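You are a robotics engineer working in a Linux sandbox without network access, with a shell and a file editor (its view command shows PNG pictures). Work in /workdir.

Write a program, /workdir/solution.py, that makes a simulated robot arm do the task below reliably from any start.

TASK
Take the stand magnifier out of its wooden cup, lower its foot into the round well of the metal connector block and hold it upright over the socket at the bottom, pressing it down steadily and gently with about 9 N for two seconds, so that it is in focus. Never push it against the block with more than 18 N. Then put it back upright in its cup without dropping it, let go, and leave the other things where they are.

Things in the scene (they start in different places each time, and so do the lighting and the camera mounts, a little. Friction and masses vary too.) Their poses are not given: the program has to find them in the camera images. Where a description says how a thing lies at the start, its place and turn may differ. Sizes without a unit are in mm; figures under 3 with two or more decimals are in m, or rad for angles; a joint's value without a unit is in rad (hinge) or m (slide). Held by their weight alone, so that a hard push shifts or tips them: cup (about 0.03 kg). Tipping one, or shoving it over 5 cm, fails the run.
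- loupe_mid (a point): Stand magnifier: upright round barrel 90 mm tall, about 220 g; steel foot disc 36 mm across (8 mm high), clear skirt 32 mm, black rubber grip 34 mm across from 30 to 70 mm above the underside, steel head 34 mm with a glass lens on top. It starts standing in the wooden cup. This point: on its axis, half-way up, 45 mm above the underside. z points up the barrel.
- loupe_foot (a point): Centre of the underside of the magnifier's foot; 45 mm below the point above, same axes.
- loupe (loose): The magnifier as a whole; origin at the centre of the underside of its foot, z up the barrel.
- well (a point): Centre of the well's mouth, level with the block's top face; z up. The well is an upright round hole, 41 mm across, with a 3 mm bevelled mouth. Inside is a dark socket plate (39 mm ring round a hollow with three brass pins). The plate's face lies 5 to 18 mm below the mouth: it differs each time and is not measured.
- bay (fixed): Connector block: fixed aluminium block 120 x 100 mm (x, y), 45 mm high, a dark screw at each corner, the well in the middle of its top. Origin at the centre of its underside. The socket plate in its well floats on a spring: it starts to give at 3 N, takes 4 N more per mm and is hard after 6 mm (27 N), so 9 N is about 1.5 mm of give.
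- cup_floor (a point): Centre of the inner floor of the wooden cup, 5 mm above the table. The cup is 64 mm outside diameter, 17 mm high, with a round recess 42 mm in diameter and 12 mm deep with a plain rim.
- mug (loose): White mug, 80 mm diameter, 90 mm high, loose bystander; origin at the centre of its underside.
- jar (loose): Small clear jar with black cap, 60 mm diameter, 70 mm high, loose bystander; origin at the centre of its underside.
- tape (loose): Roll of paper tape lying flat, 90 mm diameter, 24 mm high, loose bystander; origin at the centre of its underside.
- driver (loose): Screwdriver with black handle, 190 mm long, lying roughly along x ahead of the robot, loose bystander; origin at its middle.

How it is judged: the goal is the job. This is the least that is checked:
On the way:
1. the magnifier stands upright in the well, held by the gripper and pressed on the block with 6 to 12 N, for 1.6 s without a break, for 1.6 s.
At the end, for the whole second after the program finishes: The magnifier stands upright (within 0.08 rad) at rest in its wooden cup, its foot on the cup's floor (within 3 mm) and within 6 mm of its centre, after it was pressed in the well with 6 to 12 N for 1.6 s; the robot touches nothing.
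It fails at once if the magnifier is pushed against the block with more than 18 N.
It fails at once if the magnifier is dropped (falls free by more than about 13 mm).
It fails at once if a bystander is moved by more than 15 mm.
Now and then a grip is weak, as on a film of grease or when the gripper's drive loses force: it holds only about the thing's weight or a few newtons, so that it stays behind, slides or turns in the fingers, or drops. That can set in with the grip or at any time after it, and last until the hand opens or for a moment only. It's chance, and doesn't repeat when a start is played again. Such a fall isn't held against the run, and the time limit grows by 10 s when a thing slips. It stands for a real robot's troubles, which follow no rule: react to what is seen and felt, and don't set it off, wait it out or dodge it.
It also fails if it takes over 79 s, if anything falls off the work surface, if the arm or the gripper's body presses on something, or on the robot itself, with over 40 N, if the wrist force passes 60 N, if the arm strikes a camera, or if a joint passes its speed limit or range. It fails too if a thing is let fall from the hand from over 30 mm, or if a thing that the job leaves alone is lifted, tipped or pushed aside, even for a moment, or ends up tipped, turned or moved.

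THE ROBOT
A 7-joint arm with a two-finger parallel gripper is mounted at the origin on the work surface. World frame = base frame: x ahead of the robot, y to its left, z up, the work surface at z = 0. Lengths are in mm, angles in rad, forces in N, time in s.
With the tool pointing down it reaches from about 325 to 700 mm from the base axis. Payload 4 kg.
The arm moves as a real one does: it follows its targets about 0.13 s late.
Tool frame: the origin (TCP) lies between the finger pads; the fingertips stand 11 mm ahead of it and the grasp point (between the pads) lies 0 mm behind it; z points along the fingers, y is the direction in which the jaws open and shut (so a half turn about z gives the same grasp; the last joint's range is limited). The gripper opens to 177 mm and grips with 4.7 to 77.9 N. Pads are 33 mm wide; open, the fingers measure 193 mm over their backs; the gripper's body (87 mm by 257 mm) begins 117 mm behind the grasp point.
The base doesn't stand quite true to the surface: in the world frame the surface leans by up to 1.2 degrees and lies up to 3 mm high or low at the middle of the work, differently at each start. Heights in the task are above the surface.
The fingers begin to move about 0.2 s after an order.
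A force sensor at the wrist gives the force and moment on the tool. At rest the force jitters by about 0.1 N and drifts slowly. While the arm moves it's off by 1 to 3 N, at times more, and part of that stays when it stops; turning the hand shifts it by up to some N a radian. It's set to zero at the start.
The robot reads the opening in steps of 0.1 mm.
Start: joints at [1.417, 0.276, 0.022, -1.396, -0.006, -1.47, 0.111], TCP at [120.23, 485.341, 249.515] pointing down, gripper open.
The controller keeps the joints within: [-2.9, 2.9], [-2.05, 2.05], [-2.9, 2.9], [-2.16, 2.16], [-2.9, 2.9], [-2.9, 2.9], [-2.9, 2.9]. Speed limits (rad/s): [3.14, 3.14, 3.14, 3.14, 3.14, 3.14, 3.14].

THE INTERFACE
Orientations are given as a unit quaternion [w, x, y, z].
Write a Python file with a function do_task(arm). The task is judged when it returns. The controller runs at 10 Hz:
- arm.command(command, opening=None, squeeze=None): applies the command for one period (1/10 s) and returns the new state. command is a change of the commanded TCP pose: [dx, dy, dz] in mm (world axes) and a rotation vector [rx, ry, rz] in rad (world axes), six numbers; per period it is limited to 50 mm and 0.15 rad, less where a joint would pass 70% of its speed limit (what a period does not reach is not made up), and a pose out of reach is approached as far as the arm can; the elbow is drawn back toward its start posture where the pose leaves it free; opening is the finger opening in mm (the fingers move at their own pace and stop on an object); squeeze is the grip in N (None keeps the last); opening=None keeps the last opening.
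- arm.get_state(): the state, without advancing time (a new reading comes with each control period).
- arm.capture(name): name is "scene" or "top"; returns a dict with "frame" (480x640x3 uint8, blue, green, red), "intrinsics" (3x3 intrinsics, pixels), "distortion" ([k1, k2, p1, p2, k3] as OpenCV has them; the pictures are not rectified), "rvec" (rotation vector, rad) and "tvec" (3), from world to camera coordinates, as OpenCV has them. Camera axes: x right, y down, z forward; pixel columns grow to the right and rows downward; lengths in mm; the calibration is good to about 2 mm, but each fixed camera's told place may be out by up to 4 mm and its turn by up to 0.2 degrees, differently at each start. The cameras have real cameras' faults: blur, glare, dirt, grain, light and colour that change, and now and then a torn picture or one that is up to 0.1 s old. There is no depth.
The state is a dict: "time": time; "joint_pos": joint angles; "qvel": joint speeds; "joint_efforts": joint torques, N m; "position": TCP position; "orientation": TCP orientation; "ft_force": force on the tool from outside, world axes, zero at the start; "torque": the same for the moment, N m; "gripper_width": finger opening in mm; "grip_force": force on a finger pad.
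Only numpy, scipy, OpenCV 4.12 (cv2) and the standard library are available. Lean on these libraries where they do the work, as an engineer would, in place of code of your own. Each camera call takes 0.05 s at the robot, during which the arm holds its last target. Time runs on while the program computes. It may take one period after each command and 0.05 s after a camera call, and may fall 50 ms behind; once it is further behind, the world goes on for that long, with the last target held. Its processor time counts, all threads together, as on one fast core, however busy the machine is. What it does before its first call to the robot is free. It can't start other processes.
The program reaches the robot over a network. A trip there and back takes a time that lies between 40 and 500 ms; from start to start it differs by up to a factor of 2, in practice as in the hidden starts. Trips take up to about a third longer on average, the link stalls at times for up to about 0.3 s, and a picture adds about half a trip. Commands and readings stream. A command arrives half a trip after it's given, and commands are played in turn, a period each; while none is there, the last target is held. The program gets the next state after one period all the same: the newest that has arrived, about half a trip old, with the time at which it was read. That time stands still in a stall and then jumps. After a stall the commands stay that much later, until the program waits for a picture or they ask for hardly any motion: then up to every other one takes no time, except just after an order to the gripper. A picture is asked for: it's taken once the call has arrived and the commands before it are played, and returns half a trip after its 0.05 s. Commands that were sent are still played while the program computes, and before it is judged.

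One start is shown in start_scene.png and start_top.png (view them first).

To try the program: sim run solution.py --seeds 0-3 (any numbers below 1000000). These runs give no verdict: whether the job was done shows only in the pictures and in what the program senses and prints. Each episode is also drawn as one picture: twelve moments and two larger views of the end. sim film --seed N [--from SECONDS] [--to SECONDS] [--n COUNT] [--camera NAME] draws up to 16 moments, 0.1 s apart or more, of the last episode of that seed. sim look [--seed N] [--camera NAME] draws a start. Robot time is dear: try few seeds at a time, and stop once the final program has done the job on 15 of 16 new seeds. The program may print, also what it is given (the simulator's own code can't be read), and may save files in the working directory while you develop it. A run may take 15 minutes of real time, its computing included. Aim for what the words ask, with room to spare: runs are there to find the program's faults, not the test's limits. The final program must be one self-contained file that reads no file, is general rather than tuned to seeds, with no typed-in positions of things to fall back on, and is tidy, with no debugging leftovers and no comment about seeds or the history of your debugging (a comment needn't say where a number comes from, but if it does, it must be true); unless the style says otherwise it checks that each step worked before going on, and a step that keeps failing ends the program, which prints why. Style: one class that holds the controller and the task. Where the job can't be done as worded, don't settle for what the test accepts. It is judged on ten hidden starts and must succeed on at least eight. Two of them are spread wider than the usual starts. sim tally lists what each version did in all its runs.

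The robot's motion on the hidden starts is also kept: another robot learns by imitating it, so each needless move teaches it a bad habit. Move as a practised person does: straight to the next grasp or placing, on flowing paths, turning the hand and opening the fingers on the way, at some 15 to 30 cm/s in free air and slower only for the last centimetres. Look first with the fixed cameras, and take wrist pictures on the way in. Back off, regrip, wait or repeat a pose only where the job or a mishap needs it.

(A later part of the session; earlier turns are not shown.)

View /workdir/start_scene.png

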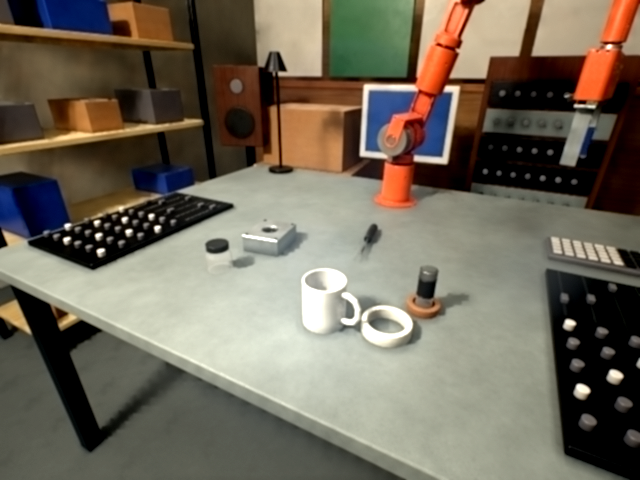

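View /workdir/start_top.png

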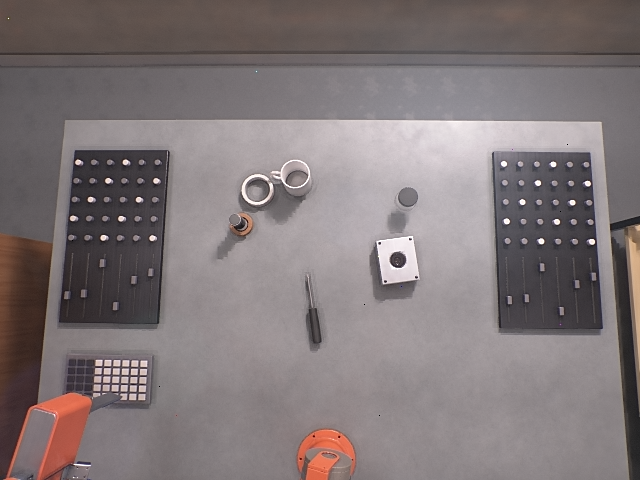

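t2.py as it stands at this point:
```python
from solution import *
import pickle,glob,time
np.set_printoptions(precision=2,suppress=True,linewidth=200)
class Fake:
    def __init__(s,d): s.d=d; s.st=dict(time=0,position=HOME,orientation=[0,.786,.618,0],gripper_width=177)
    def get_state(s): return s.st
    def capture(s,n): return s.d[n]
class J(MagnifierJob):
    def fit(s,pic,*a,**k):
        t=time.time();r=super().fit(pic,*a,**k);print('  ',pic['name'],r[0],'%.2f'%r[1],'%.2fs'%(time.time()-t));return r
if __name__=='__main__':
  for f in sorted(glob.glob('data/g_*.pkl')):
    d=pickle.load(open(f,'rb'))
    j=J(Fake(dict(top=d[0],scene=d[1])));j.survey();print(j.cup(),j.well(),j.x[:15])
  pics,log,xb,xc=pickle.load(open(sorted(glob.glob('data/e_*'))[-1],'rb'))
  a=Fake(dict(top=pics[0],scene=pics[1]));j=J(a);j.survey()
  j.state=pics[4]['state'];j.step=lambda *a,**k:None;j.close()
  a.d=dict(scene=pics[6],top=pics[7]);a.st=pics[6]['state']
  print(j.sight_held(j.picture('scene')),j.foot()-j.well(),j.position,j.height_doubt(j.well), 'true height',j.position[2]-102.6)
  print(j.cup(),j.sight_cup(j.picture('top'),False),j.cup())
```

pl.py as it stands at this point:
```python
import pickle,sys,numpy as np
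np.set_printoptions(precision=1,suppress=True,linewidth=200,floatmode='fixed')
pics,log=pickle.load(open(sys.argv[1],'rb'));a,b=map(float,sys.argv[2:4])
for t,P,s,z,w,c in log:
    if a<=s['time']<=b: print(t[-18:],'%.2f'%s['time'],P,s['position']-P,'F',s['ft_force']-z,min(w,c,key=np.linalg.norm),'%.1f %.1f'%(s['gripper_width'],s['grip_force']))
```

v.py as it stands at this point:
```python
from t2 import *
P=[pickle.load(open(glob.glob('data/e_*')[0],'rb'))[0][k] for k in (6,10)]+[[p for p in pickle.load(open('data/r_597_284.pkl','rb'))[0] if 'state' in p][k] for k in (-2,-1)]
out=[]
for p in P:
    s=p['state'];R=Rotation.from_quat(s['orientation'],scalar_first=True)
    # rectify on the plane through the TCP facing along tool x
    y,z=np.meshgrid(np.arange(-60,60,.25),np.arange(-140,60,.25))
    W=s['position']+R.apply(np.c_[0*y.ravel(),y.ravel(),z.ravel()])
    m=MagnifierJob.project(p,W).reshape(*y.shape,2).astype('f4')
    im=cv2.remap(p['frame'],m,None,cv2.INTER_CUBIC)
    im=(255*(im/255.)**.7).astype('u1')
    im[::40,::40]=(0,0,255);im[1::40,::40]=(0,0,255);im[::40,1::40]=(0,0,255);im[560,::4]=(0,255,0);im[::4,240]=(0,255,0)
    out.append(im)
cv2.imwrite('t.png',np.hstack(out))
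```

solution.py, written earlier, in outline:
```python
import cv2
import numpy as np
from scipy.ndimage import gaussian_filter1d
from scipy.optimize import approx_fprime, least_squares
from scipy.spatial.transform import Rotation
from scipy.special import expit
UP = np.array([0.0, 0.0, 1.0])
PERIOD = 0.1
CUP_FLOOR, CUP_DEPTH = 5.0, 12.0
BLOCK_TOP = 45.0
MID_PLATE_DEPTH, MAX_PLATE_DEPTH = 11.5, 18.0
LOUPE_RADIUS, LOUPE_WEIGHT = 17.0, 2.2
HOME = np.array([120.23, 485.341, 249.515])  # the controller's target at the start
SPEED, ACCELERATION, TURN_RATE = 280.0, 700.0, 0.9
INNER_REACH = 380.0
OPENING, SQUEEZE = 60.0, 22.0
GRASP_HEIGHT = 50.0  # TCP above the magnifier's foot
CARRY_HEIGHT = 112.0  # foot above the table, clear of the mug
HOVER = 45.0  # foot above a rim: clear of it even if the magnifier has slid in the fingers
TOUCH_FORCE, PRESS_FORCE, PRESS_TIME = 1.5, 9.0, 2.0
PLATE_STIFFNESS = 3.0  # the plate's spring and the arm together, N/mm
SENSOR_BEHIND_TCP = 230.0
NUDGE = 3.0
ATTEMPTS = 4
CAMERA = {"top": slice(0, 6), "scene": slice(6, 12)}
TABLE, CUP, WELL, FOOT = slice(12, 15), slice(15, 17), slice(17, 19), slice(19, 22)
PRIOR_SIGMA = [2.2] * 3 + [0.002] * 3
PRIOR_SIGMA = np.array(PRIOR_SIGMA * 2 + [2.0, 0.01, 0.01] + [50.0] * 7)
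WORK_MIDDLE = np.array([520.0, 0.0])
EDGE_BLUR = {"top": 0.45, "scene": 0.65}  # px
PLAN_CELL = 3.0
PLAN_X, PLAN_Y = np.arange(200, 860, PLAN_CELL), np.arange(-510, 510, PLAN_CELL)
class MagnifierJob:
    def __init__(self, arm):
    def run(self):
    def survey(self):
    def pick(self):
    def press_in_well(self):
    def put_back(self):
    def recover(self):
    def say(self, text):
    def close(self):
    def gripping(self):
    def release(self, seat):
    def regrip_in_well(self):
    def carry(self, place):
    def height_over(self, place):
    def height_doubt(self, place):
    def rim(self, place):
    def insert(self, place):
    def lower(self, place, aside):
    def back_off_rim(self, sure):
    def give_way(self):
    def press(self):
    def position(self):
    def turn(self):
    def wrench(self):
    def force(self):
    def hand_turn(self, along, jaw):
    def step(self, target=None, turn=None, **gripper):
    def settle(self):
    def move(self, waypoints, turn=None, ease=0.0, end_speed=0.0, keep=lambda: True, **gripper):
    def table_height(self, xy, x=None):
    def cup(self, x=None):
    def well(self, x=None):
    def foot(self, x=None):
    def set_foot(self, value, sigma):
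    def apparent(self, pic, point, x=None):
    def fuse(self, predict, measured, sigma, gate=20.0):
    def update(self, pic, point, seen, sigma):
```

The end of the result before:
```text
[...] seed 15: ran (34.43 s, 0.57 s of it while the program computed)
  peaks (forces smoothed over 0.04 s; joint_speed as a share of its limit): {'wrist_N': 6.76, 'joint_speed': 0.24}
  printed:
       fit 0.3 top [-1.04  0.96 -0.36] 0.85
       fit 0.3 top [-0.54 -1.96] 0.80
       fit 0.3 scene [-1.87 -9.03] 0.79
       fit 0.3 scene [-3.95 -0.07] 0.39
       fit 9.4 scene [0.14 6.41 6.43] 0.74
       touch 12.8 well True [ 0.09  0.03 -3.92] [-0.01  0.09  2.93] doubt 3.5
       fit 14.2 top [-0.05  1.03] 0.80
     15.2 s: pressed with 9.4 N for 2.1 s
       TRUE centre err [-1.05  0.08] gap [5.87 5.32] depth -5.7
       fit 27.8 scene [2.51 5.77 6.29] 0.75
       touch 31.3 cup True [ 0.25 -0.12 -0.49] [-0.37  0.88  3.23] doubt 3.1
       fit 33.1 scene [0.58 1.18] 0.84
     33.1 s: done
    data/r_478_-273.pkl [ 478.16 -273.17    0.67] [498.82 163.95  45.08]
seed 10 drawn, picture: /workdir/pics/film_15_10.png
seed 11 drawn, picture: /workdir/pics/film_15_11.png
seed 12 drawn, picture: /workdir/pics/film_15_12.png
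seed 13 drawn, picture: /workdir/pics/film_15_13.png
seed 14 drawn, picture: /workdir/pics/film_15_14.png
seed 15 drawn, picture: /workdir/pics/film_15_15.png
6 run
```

```bash
cd /workdir; cat > rp.py <<'E'
from t2 import *
import solution,functools
D=[]
for f in sorted(glob.glob('data/r_*')):
    pics,log=pickle.load(open(f,'rb'))
    if 'true_tcp' in pics[0]: D.append((f,pics,log))
cache={}
class R(MagnifierJob):
    bs=None;cs=None
    def update(s,pic,point,seen,sigma):
        if pic['name']=='scene' and point==s.well and s.bs: sigma=s.bs
        if pic['name']=='scene' and point==s.cup and s.cs: sigma=s.cs
        return super().update(pic,point,seen,sigma)
def run(pics,log,**k):
    a=Fake(dict(top=pics[0],scene=pics[1]));j=R(a);j.__dict__.update(k);j.survey()
    j.state=[l for l in log if l[0]=='pick.close'][-1][2];j.step=lambda *a,**k:None;j.close()
    p=pics[2];j.state=p['state'];j.sight_held(p)
    e=pics[0]['true_tcp']-(j.well()+j.position-j.foot())
    return j.turn.inv().apply(e*[1,1,0])[:2]
print([d[0][7:-4] for d in D])
for k in (dict(),dict(bs=[5,.4]),dict(bs=[.1,.4],cs=[3,.25]),dict(bs=[.3,.4])):
    E=np.array([run(p,l,**k) for f,p,l in D]);print(k,'\n pad',E[:,0],'\n jaw',E[:,1],np.sqrt((E**2).mean(0)))
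E
export OMP_NUM_THREADS=1; python3 rp.py; python3 pl.py data/r_561_138.pkl 3 5.5;python3 pl.py data/r_561_138.pkl 12 20 | cut -c1-120
```

```bash
cd /workdir; cat > v.py <<'E'
from t2 import *
import sys
out=[]
for f in sys.argv[1:]:
    pics,log=pickle.load(open(f,'rb'));j=MagnifierJob(Fake({}))
    t=[p for p in pics if p['name']=='top'];j.x=t[1]['x']
    c=j.project(t[0],j.apparent(t[0],j.cup()))[0].round()
    out.append(np.vstack([cv2.resize(cv2.getRectSubPix(p['frame'],(45,45),tuple(c)),None,fx=7,fy=7,interpolation=cv2.INTER_CUBIC) for p in t[:2]]))
cv2.imwrite('t.png',np.hstack(out))
E
python3 v.py data/r_561_138.pkl data/r_460_-223.pkl data/r_594_283.pkl data/r_474_-324.pkl data/r_398_190.pkl
```

View /workdir/t.png

```text
['460_-223', '474_-324', '478_-273', '537_239', '561_138', '594_133', '594_283']
{} 
 pad [-0.76 -0.03 -1.01 -0.05  1.95  0.84  0.3 ] 
 jaw [-0.99  0.31 -0.28  0.08 -0.72 -0.76  1.95] [0.94 0.93]
{'bs': [5, 0.4]} 
 pad [-0.78 -0.26 -0.71 -0.05  1.84  0.9   0.32] 
 jaw [-1.13 -1.45  2.07 -0.08  0.41 -1.48  1.78] [0.89 1.37]
{'bs': [0.1, 0.4], 'cs': [3, 0.25]} 
 pad [-0.76 -0.2  -0.79  0.03  1.96  0.89  0.47] 
 jaw [-1.    1.05 -1.14  0.67 -2.31  0.01  1.94] [0.93 1.36]
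{'bs': [0.3, 0.4]} 
 pad [-0.76  0.05 -1.11 -0.06  2.04  0.79  0.3 ] 
 jaw [-0.95  0.94 -1.07  0.09 -1.49 -0.26  2.06] [0.98 1.16]
pick.move 3.02 [560.5 141.1 118.7] [-26.1  17.1  36.9] F [-1.0  0.4 -0.2] [0.0 0.0 0.0] 60.0 0.0
pick.move 3.12 [561.1 140.7  98.8] [-17.7  13.4  50.9] F [-1.0  0.8  0.3] [0.0 0.0 0.0] 60.0 0.0
pick.move 3.22 [561.2 140.6  82.6] [-7.5  5.7 57.5] F [-0.9 -0.1  0.0] [0.0 0.0 0.0] 60.0 0.0
pick.move 3.33 [561.2 140.6  70.0] [ 0.3  1.7 54.1] F [0.8 0.9 0.8] [0.0 0.0 0.0] 60.0 0.0
pick.move 3.42 [561.2 140.6  61.0] [ 1.7  0.7 44.5] F [ 1.1  0.3 -0.7] [0.0 0.0 0.0] 60.0 0.0
pick.move 3.51 [561.2 140.6  55.6] [ 2.1  0.4 35.7] F [-1.7  0.6 -0.2] [0.0 0.0 0.0] 60.0 0.0
pick.move 3.62 [561.2 140.6  53.7] [ 2.1  0.3 21.5] F [-0.4 -0.4 -0.7] [0.0 0.0 0.0] 60.0 0.0
run.pick 3.73 [561.2 140.6  53.7] [ 1.4  0.1 11.2] F [-0.6 -0.1 -0.6] [0.0 0.0 0.0] 60.0 0.0
pick.close 3.83 [561.2 140.6  53.7] [0.8 0.1 4.6] F [-1.3  0.7 -0.9] [0.0 0.0 0.0] 60.0 0.0
pick.close 3.92 [561.2 140.6  53.7] [0.5 0.1 1.5] F [-0.8  1.1 -0.5] [0.0 0.0 0.0] 60.0 0.0
pick.close 4.03 [561.2 140.6  53.7] [0.3 0.1 0.2] F [-0.6  1.0  0.1] [0.0 0.0 0.0] 60.0 0.0
pick.close 4.12 [561.2 140.6  53.7] [-0.1 -0.0 -0.9] F [-0.5  0.9 -0.1] [0.0 0.0 0.0] 60.0 0.0
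pick.close 4.22 [561.2 140.6  53.7] [-0.4 -0.1 -1.8] F [-0.5  0.6 -0.0] [0.0 0.0 0.0] 47.6 0.0
pick.close 4.33 [561.2 140.6  53.7] [-0.7 -0.1 -2.1] F [-0.3  1.1 -1.2] [0.0 0.0 0.0] 33.4 22.0
pick.close 4.42 [561.2 140.6  53.7] [-0.7 -0.1 -1.9] F [-0.2  0.9 -2.0] [0.0 0.0 0.0] 33.4 22.0
carry.move 4.53 [561.2 140.6  56.5] [-0.4 -0.1 -4.0] F [-0.5  0.7 -1.8] [0.2 0.2 0.7] 33.4 22.0
carry.move 4.62 [561.2 140.6  60.5] [-0.2 -0.1 -7.4] F [-0.9  0.9 -2.1] [0.5 0.3 1.2] 33.4 22.0
carry.move 4.72 [561.2 140.6  64.4] [  0.0   0.0 -10.7] F [-0.9  0.3 -2.5] [0.8 0.4 1.8] 33.4 22.0
carry.move 4.83 [561.2 140.6  68.7] [  0.2   0.1 -13.1] F [ 0.2 -0.2 -1.2] [1.1 0.4 3.7] 33.4 22.0
carry.move 4.92 [561.2 140.6  78.0] [ -1.6  -0.6 -19.7] F [-0.4  0.8 -2.0] [-0.9 -0.3  6.4] 33.4 22.0
carry.move 5.02 [561.2 140.6  94.1] [ -1.6  -0.6 -32.1] F [-0.1  0.8 -1.9] [-0.9 -0.3 10.2] 33.4 22.0
carry.move 5.12 [561.1 140.5 115.8] [ -0.7  -0.1 -48.1] F [-0.9 -0.1 -2.8] [-0.1  0.1 15.8] 33.4 22.0
carry.move 5.22 [560.6 139.3 135.0] [ -0.2   1.2 -58.5] F [-1.0  1.2 -2.7] [-0.1  0.2 24.6] 33.4 22.0
carry.move 5.32 [558.6 134.3 149.4] [  2.1   6.3 -59.6] F [-1.2  0.7 -2.7] [ 0.2  0.3 37.9] 33.4 22.0
carry.move 5.42 [554.0 122.8 157.1] [  7.1  17.7 -46.4] F [-1.5  1.6 -3.1] [ 0.7  0.2 58.8] 33.4 22.0
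lower.lower 12.01 [ 424.3 -205.1   78.9] [ 0.0 -0.0  1.8] F [ 0.4 -0.2  0.1] [  0.1  -0.1 -11.9] 33.4 22.0
lower.lower 12.10 [ 424.3 -205.1   78.1] [ 0.0 -0.0  1.9] F [ 0.1 -0.5 -0.1] [  0.1  -0.0 -12.6] 33.4 22.0
lower.lower 12.21 [ 424.3 -205.1   77.4] [0.0 0.0 1.7] F [-0.3 -0.3 -0.3] [  0.1  -0.0 -13.5] 33.4 22.0
lower.lower 12.31 [ 424.3 -205.1   76.5] [ 0.0 -0.0  2.1] F [0.0 0.4 2.8] [  0.1  -0.1 -14.0] 33.4 22.0
ress_in_well.press 12.41 [ 424.3 -205.1   76.7] [ 0.0 -0.0  1.5] F [-0.5  0.5  4.5] [  0.1  -0.1 -14.5] 33.4 22.0
ress_in_well.press 12.51 [ 424.3 -205.1   76.6] [ 0.0 -0.0  1.0] F [-0.0  0.8  6.6] [  0.1  -0.1 -15.0] 33.4 22.0
ress_in_well.press 12.60 [ 424.3 -205.1   76.6] [ 0.0 -0.0  0.8] F [-0.4  0.8  7.3] [  0.1  -0.1 -15.2] 33.4 22.0
ress_in_well.press 12.70 [ 424.3 -205.1   76.3] [0.0 0.0 1.1] F [-0.3  0.8  7.3] [  0.1  -0.0 -15.3] 33.4 22.0
ress_in_well.press 12.81 [ 424.3 -205.1   76.2] [0.0 0.0 1.1] F [-0.4  1.2  7.9] [  0.1  -0.1 -15.3] 33.4 22.0
ress_in_well.press 12.88 [ 424.3 -205.1   76.2] [0.0 0.0 1.0] F [-0.2  1.2  8.1] [  0.1  -0.1 -15.4] 33.4 22.0
ress_in_well.press 13.00 [ 424.3 -205.1   76.3] [0.0 0.0 0.8] F [-0.2  1.0  8.3] [  0.1  -0.0 -15.5] 33.4 22.0
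ress_in_well.press 13.10 [ 424.3 -205.1   76.2] [0.0 0.0 0.9] F [-0.3  1.2  8.5] [  0.1  -0.1 -15.5] 33.4 22.0
ress_in_well.press 13.20 [ 424.3 -205.1   76.1] [0.0 0.0 0.9] F [-0.4  1.1  8.8] [  0.1  -0.1 -15.6] 33.4 22.0
ress_in_well.press 13.31 [ 424.3 -205.1   76.1] [0.0 0.0 0.9] F [-0.3  1.1  8.8] [  0.1  -0.0 -15.6] 33.4 22.0
ress_in_well.press 13.41 [ 424.3 -205.1   76.2] [0.0 0.0 0.7] F [-0.4  1.4  9.3] [  0.1  -0.1 -15.7] 33.4 22.0
ress_in_well.press 13.51 [ 424.3 -205.1   76.2] [0.1 0.0 0.7] F [-0.3  1.2  9.4] [  0.2  -0.0 -15.7] 33.4 22.0
ress_in_well.press 13.61 [ 424.3 -205.1   76.2] [0.1 0.0 0.6] F [-0.3  1.4  9.4] [  0.1  -0.1 -15.8] 33.4 22.0
ress_in_well.press 13.71 [ 424.3 -205.1   76.2] [0.0 0.0 0.6] F [-0.8  0.9  9.6] [  0.1  -0.1 -15.8] 33.4 22.0
ress_in_well.press 14.00 [ 424.3 -205.1   76.3] [0.1 0.0 0.5] F [-0.8  1.3  9.9] [  0.1  -0.1 -15.9] 33.4 22.0
ress_in_well.press 14.10 [ 424.3 -205.1   76.4] [0.1 0.0 0.3] F [-0.5  1.4  9.9] [  0.1  -0.1 -15.9] 33.4 22.0
ress_in_well.press 14.20 [ 424.3 -205.1   76.5] [0.1 0.0 0.3] F [-0.7  1.4  9.8] [  0.1  -0.1 -15.9] 33.4 22.0
ress_in_well.press 14.30 [ 424.3 -205.1   76.5] [0.1 0.0 0.2] F [-0.9  1.4 10.1] [  0.1  -0.1 -15.9] 33.4 22.0
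ress_in_well.press 14.39 [ 424.3 -205.1   76.6] [0.1 0.0 0.1] F [-0.9  1.5  9.9] [  0.1  -0.1 -15.9] 33.4 22.0
ress_in_well.press 14.50 [ 424.3 -205.1   76.7] [0.1 0.0 0.0] F [-1.1  1.4 10.2] [  0.1  -0.1 -15.9] 33.4 22.0
ress_in_well.press 14.60 [ 424.3 -205.1   76.8] [ 0.1  0.0 -0.1] F [-1.1  1.4 10.2] [  0.1  -0.1 -16.0] 33.4 22.0
ress_in_well.press 14.70 [ 424.3 -205.1   76.8] [ 0.1  0.0 -0.2] F [-1.3  1.5 10.3] [  0.1  -0.1 -16.0] 33.4 22.0
ress_in_well.press 14.78 [ 424.3 -205.1   76.9] [ 0.1  0.0 -0.3] F [-1.4  1.3 10.5] [  0.1  -0.1 -16.0] 33.4 22.0
ress_in_well.press 14.90 [ 424.3 -205.1   77.0] [ 0.1  0.0 -0.4] F [-1.5  1.4 10.5] [  0.2  -0.1 -16.0] 33.4 22.0
run.press_in_well 15.00 [ 424.3 -205.1   80.2] [ 0.1  0.0 -3.6] F [-1.6  1.4 10.5] [  0.2  -0.1 -16.0] 33.4 22.0
press_in_well.wait 15.10 [ 424.3 -205.1   80.2] [ 0.1 -0.0 -3.6] F [-0.3  1.1 10.2] [  0.1  -0.1 -16.0] 33.4 22.0
press_in_well.wait 15.20 [ 424.3 -205.1   80.2] [ 0.1  0.0 -3.1] F [-0.3  0.8  8.5] [  0.1  -0.1 -15.5] 33.4 22.0
press_in_well.wait 15.30 [ 424.3 -205.1   80.2] [ 0.0  0.0 -2.9] F [-0.1  0.3  7.4] [  0.1  -0.1 -15.3] 33.4 22.0
press_in_well.wait 15.39 [ 424.3 -205.1   80.2] [ 0.0  0.0 -2.9] F [0.1 0.3 7.4] [  0.1  -0.1 -15.3] 33.4 22.0
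press_in_well.wait 15.50 [ 424.3 -205.1   80.2] [ 0.0  0.0 -2.9] F [0.0 0.5 7.2] [  0.1  -0.1 -15.3] 33.4 22.0
run.press_in_well 15.60 [ 424.6 -205.1   80.2] [-0.3  0.0 -2.9] F [0.0 0.3 7.1] [  0.1  -0.1 -15.3] 33.4 22.0
run.press_in_well 15.69 [ 425.0 -205.1   80.2] [-0.7  0.0 -2.9] F [-0.1  0.4  7.3] [  0.1  -0.1 -15.3] 33.4 22.0
run.press_in_well 15.80 [ 425.3 -205.1   80.2] [-1.0  0.0 -2.9] F [0.0 0.2 7.2] [  0.1  -0.1 -15.3] 33.4 22.0
run.press_in_well 15.90 [ 425.7 -205.1   80.2] [-1.3  0.0 -2.7] F [-0.5  0.4  6.8] [  0.1  -0.1 -15.1] 33.4 22.0
run.press_in_well 16.00 [ 426.0 -205.1   80.2] [-1.6  0.0 -2.6] F [-0.6  0.5  6.3] [  0.1  -0.1 -15.0] 33.4 22.0
run.press_in_well 16.09 [ 426.4 -205.1   80.2] [-2.0  0.0 -2.3] F [-0.6  0.4  5.1] [  0.1  -0.1 -14.6] 33.4 22.0
run.press_in_well 16.20 [ 426.7 -205.1   80.2] [-2.2  0.1 -1.8] F [-0.6 -0.6  3.5] [  0.2  -0.0 -14.2] 33.4 22.0
run.press_in_well 16.30 [ 427.1 -205.1   80.2] [-2.2  0.3 -1.5] F [ 0.0 -0.1  1.2] [  0.5   0.2 -13.9] 33.4 22.0
run.press_in_well 16.40 [ 427.4 -205.1   80.2] [-1.6  0.4 -1.1] F [ 0.4 -0.0 -0.3] [  1.5   0.3 -13.5] 33.4 22.0
run.press_in_well 16.50 [ 427.8 -205.1   80.2] [-1.9  0.5 -0.7] F [-0.3  0.4 -0.1] [  1.6   0.5 -13.1] 33.4 22.0
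run.press_in_well 16.60 [ 428.1 -205.1   80.2] [-2.1  0.7 -0.4] F [-1.0  0.2 -0.4] [  1.7   0.6 -12.8] 33.4 22.0
run.press_in_well 16.69 [ 428.5 -205.1   80.2] [-2.4  0.7 -0.3] F [-1.8  0.1 -0.3] [  1.7   0.7 -12.7] 33.4 22.0
run.press_in_well 16.80 [ 424.3 -205.1   80.2] [ 1.9  0.7 -0.1] F [-2.8  1.1 -0.8] [  1.9   0.7 -12.5] 33.4 22.0
press_in_well.wait 16.90 [ 424.3 -205.1   80.2] [ 2.0  0.7 -0.1] F [-3.2  1.5 -0.4] [  2.0   0.7 -12.5] 33.3 22.0
press_in_well.wait 16.99 [ 424.3 -205.1   80.2] [1.9 0.5 0.0] F [-2.6  0.9 -0.6] [  1.9   0.5 -12.4] 33.3 22.0
press_in_well.wait 17.10 [ 424.3 -205.1   80.2] [ 1.7  0.5 -0.0] F [-1.7  1.1 -0.8] [  1.8   0.4 -12.4] 33.4 22.0
press_in_well.wait 17.20 [ 424.3 -205.1   80.2] [1.6 0.5 0.0] F [-1.4  0.7 -0.8] [  1.7   0.4 -12.3] 33.4 22.0
run.press_in_well 17.30 [ 423.9 -205.1   80.2] [1.8 0.4 0.1] F [-0.8  0.8 -0.8] [  1.6   0.3 -12.3] 33.4 22.0
run.press_in_well 17.40 [ 423.6 -205.1   80.2] [2.0 0.3 0.2] F [-0.9  0.5 -0.5] [  1.5   0.1 -12.2] 33.4 22.0
run.press_in_well 17.48 [ 423.2 -205.1   80.2] [2.1 0.1 0.3] F [-0.4 -0.0 -0.7] [  1.2  -0.1 -12.1] 33.4 22.0
run.press_in_well 17.60 [ 422.9 -205.1   80.2] [ 2.0 -0.3  0.3] F [ 0.1 -0.3 -0.1] [  0.8  -0.5 -12.1] 33.4 22.0
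run.press_in_well 17.70 [ 424.3 -205.1   80.2] [ 0.2 -0.5  0.2] F [ 0.0 -0.4  0.1] [  0.5  -0.6 -12.2] 33.4 22.0
press_in_well.wait 17.80 [ 424.3 -205.1   80.2] [ 0.0 -0.5  0.1] F [-0.1  0.1  0.0] [  0.3  -0.7 -12.2] 33.4 22.0
press_in_well.wait 17.90 [ 424.3 -205.1   80.2] [ 0.1 -0.5  0.1] F [-0.1  0.0 -0.2] [  0.3  -0.7 -12.2] 33.4 22.0
press_in_well.wait 18.00 [ 424.3 -205.1   80.2] [ 0.0 -0.5  0.1] F [-0.2 -0.1  0.0] [  0.3  -0.7 -12.2] 33.4 22.0
press_in_well.wait 18.10 [ 424.3 -205.1   80.2] [-0.4 -0.4  0.1] F [-0.4  0.2 -0.3] [ -0.2  -0.5 -12.3] 33.4 22.0
run.press_in_well 18.20 [ 425.5 -205.1   80.2] [-1.9 -0.2  0.1] F [-0.3  0.3 -0.3] [ -0.6  -0.4 -12.2] 33.4 22.0
press_in_well.wait 18.30 [ 425.5 -205.1   80.2] [-1.7 -0.3  0.4] F [ 0.2  0.5 -0.2] [ -0.4  -0.5 -12.0] 33.4 22.0
press_in_well.wait 18.39 [ 425.5 -205.1   80.2] [-0.9 -0.5  0.7] F [-0.0  0.2  0.2] [  0.4  -0.7 -11.7] 33.4 22.0
press_in_well.wait 18.50 [ 425.5 -205.1   80.2] [-0.5 -0.3  0.5] F [-0.3  0.5 -0.4] [  0.8  -0.5 -11.9] 33.4 22.0
run.press_in_well 18.58 [ 425.5 -204.8   80.2] [-0.3 -0.5  0.3] F [-0.5 -0.1  0.2] [  1.0  -0.3 -12.1] 33.4 22.0
run.press_in_well 18.68 [ 425.5 -204.4   80.2] [-0.1 -0.7  0.1] F [ 0.1 -0.3  0.1] [  1.2  -0.1 -12.2] 33.4 22.0
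run.press_in_well 18.80 [ 425.5 -204.1   80.2] [-0.1 -1.0  0.1] F [ 0.1 -0.0  0.1] [  1.2  -0.1 -12.3] 33.4 22.0
run.press_in_well 18.90 [ 425.5 -203.7   80.2] [-0.0 -1.3  0.1] F [-0.1 -0.1  0.1] [  1.3  -0.0 -12.3] 33.4 22.0
run.press_in_well 19.00 [ 425.5 -203.4   80.2] [ 0.0 -1.6  0.1] F [ 0.2 -0.0  0.4] [  1.3   0.1 -12.3] 33.4 22.0
run.press_in_well 19.10 [ 425.5 -203.0   80.2] [ 0.1 -1.8  0.1] F [-0.1 -0.2  0.4] [  1.4   0.1 -12.3] 33.4 22.0
run.press_in_well 19.20 [ 425.5 -202.7   80.2] [ 0.4 -1.8  0.1] F [-0.1  0.4  0.3] [  1.7   0.5 -12.3] 33.4 22.0
run.press_in_well 19.28 [ 425.5 -202.3   80.2] [ 0.5 -1.6  0.1] F [-0.2  0.3  0.0] [  1.8   1.0 -12.3] 33.4 22.0
run.press_in_well 19.39 [ 425.5 -202.0   80.2] [ 0.7 -1.4 -0.0] F [ 0.4 -0.1  0.6] [  2.0   1.7 -12.4] 33.4 22.0
run.press_in_well 19.50 [ 425.5 -201.6   80.2] [ 0.3 -1.0 -0.5] F [ 0.0  0.0 -0.0] [  1.5   2.4 -12.8] 33.4 22.0
run.press_in_well 19.60 [ 425.5 -201.3   80.2] [-0.1 -0.8 -0.8] F [-0.0  0.2 -0.3] [  1.1   3.0 -13.2] 33.4 22.0
run.press_in_well 19.70 [ 425.5 -200.9   80.2] [-0.2 -0.7 -0.7] F [ 0.1  0.1 -0.2] [  0.9   3.4 -13.1] 33.4 22.0
run.press_in_well 19.80 [ 425.5 -200.6   80.2] [-0.3 -0.7 -0.4] F [ 0.1 -0.1 -0.3] [  0.9   3.8 -12.8] 33.4 22.0
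run.press_in_well 19.90 [ 425.5 -200.2   80.2] [-0.5 -0.8 -0.2] F [-0.2 -0.4 -0.2] [  0.7   3.9 -12.6] 33.4 22.0
run.press_in_well 20.00 [ 425.5 -199.9   80.2] [-0.5 -1.1 -0.1] F [-0.5 -0.9 -0.4] [  0.7   4.0 -12.5] 33.4 22.0
```

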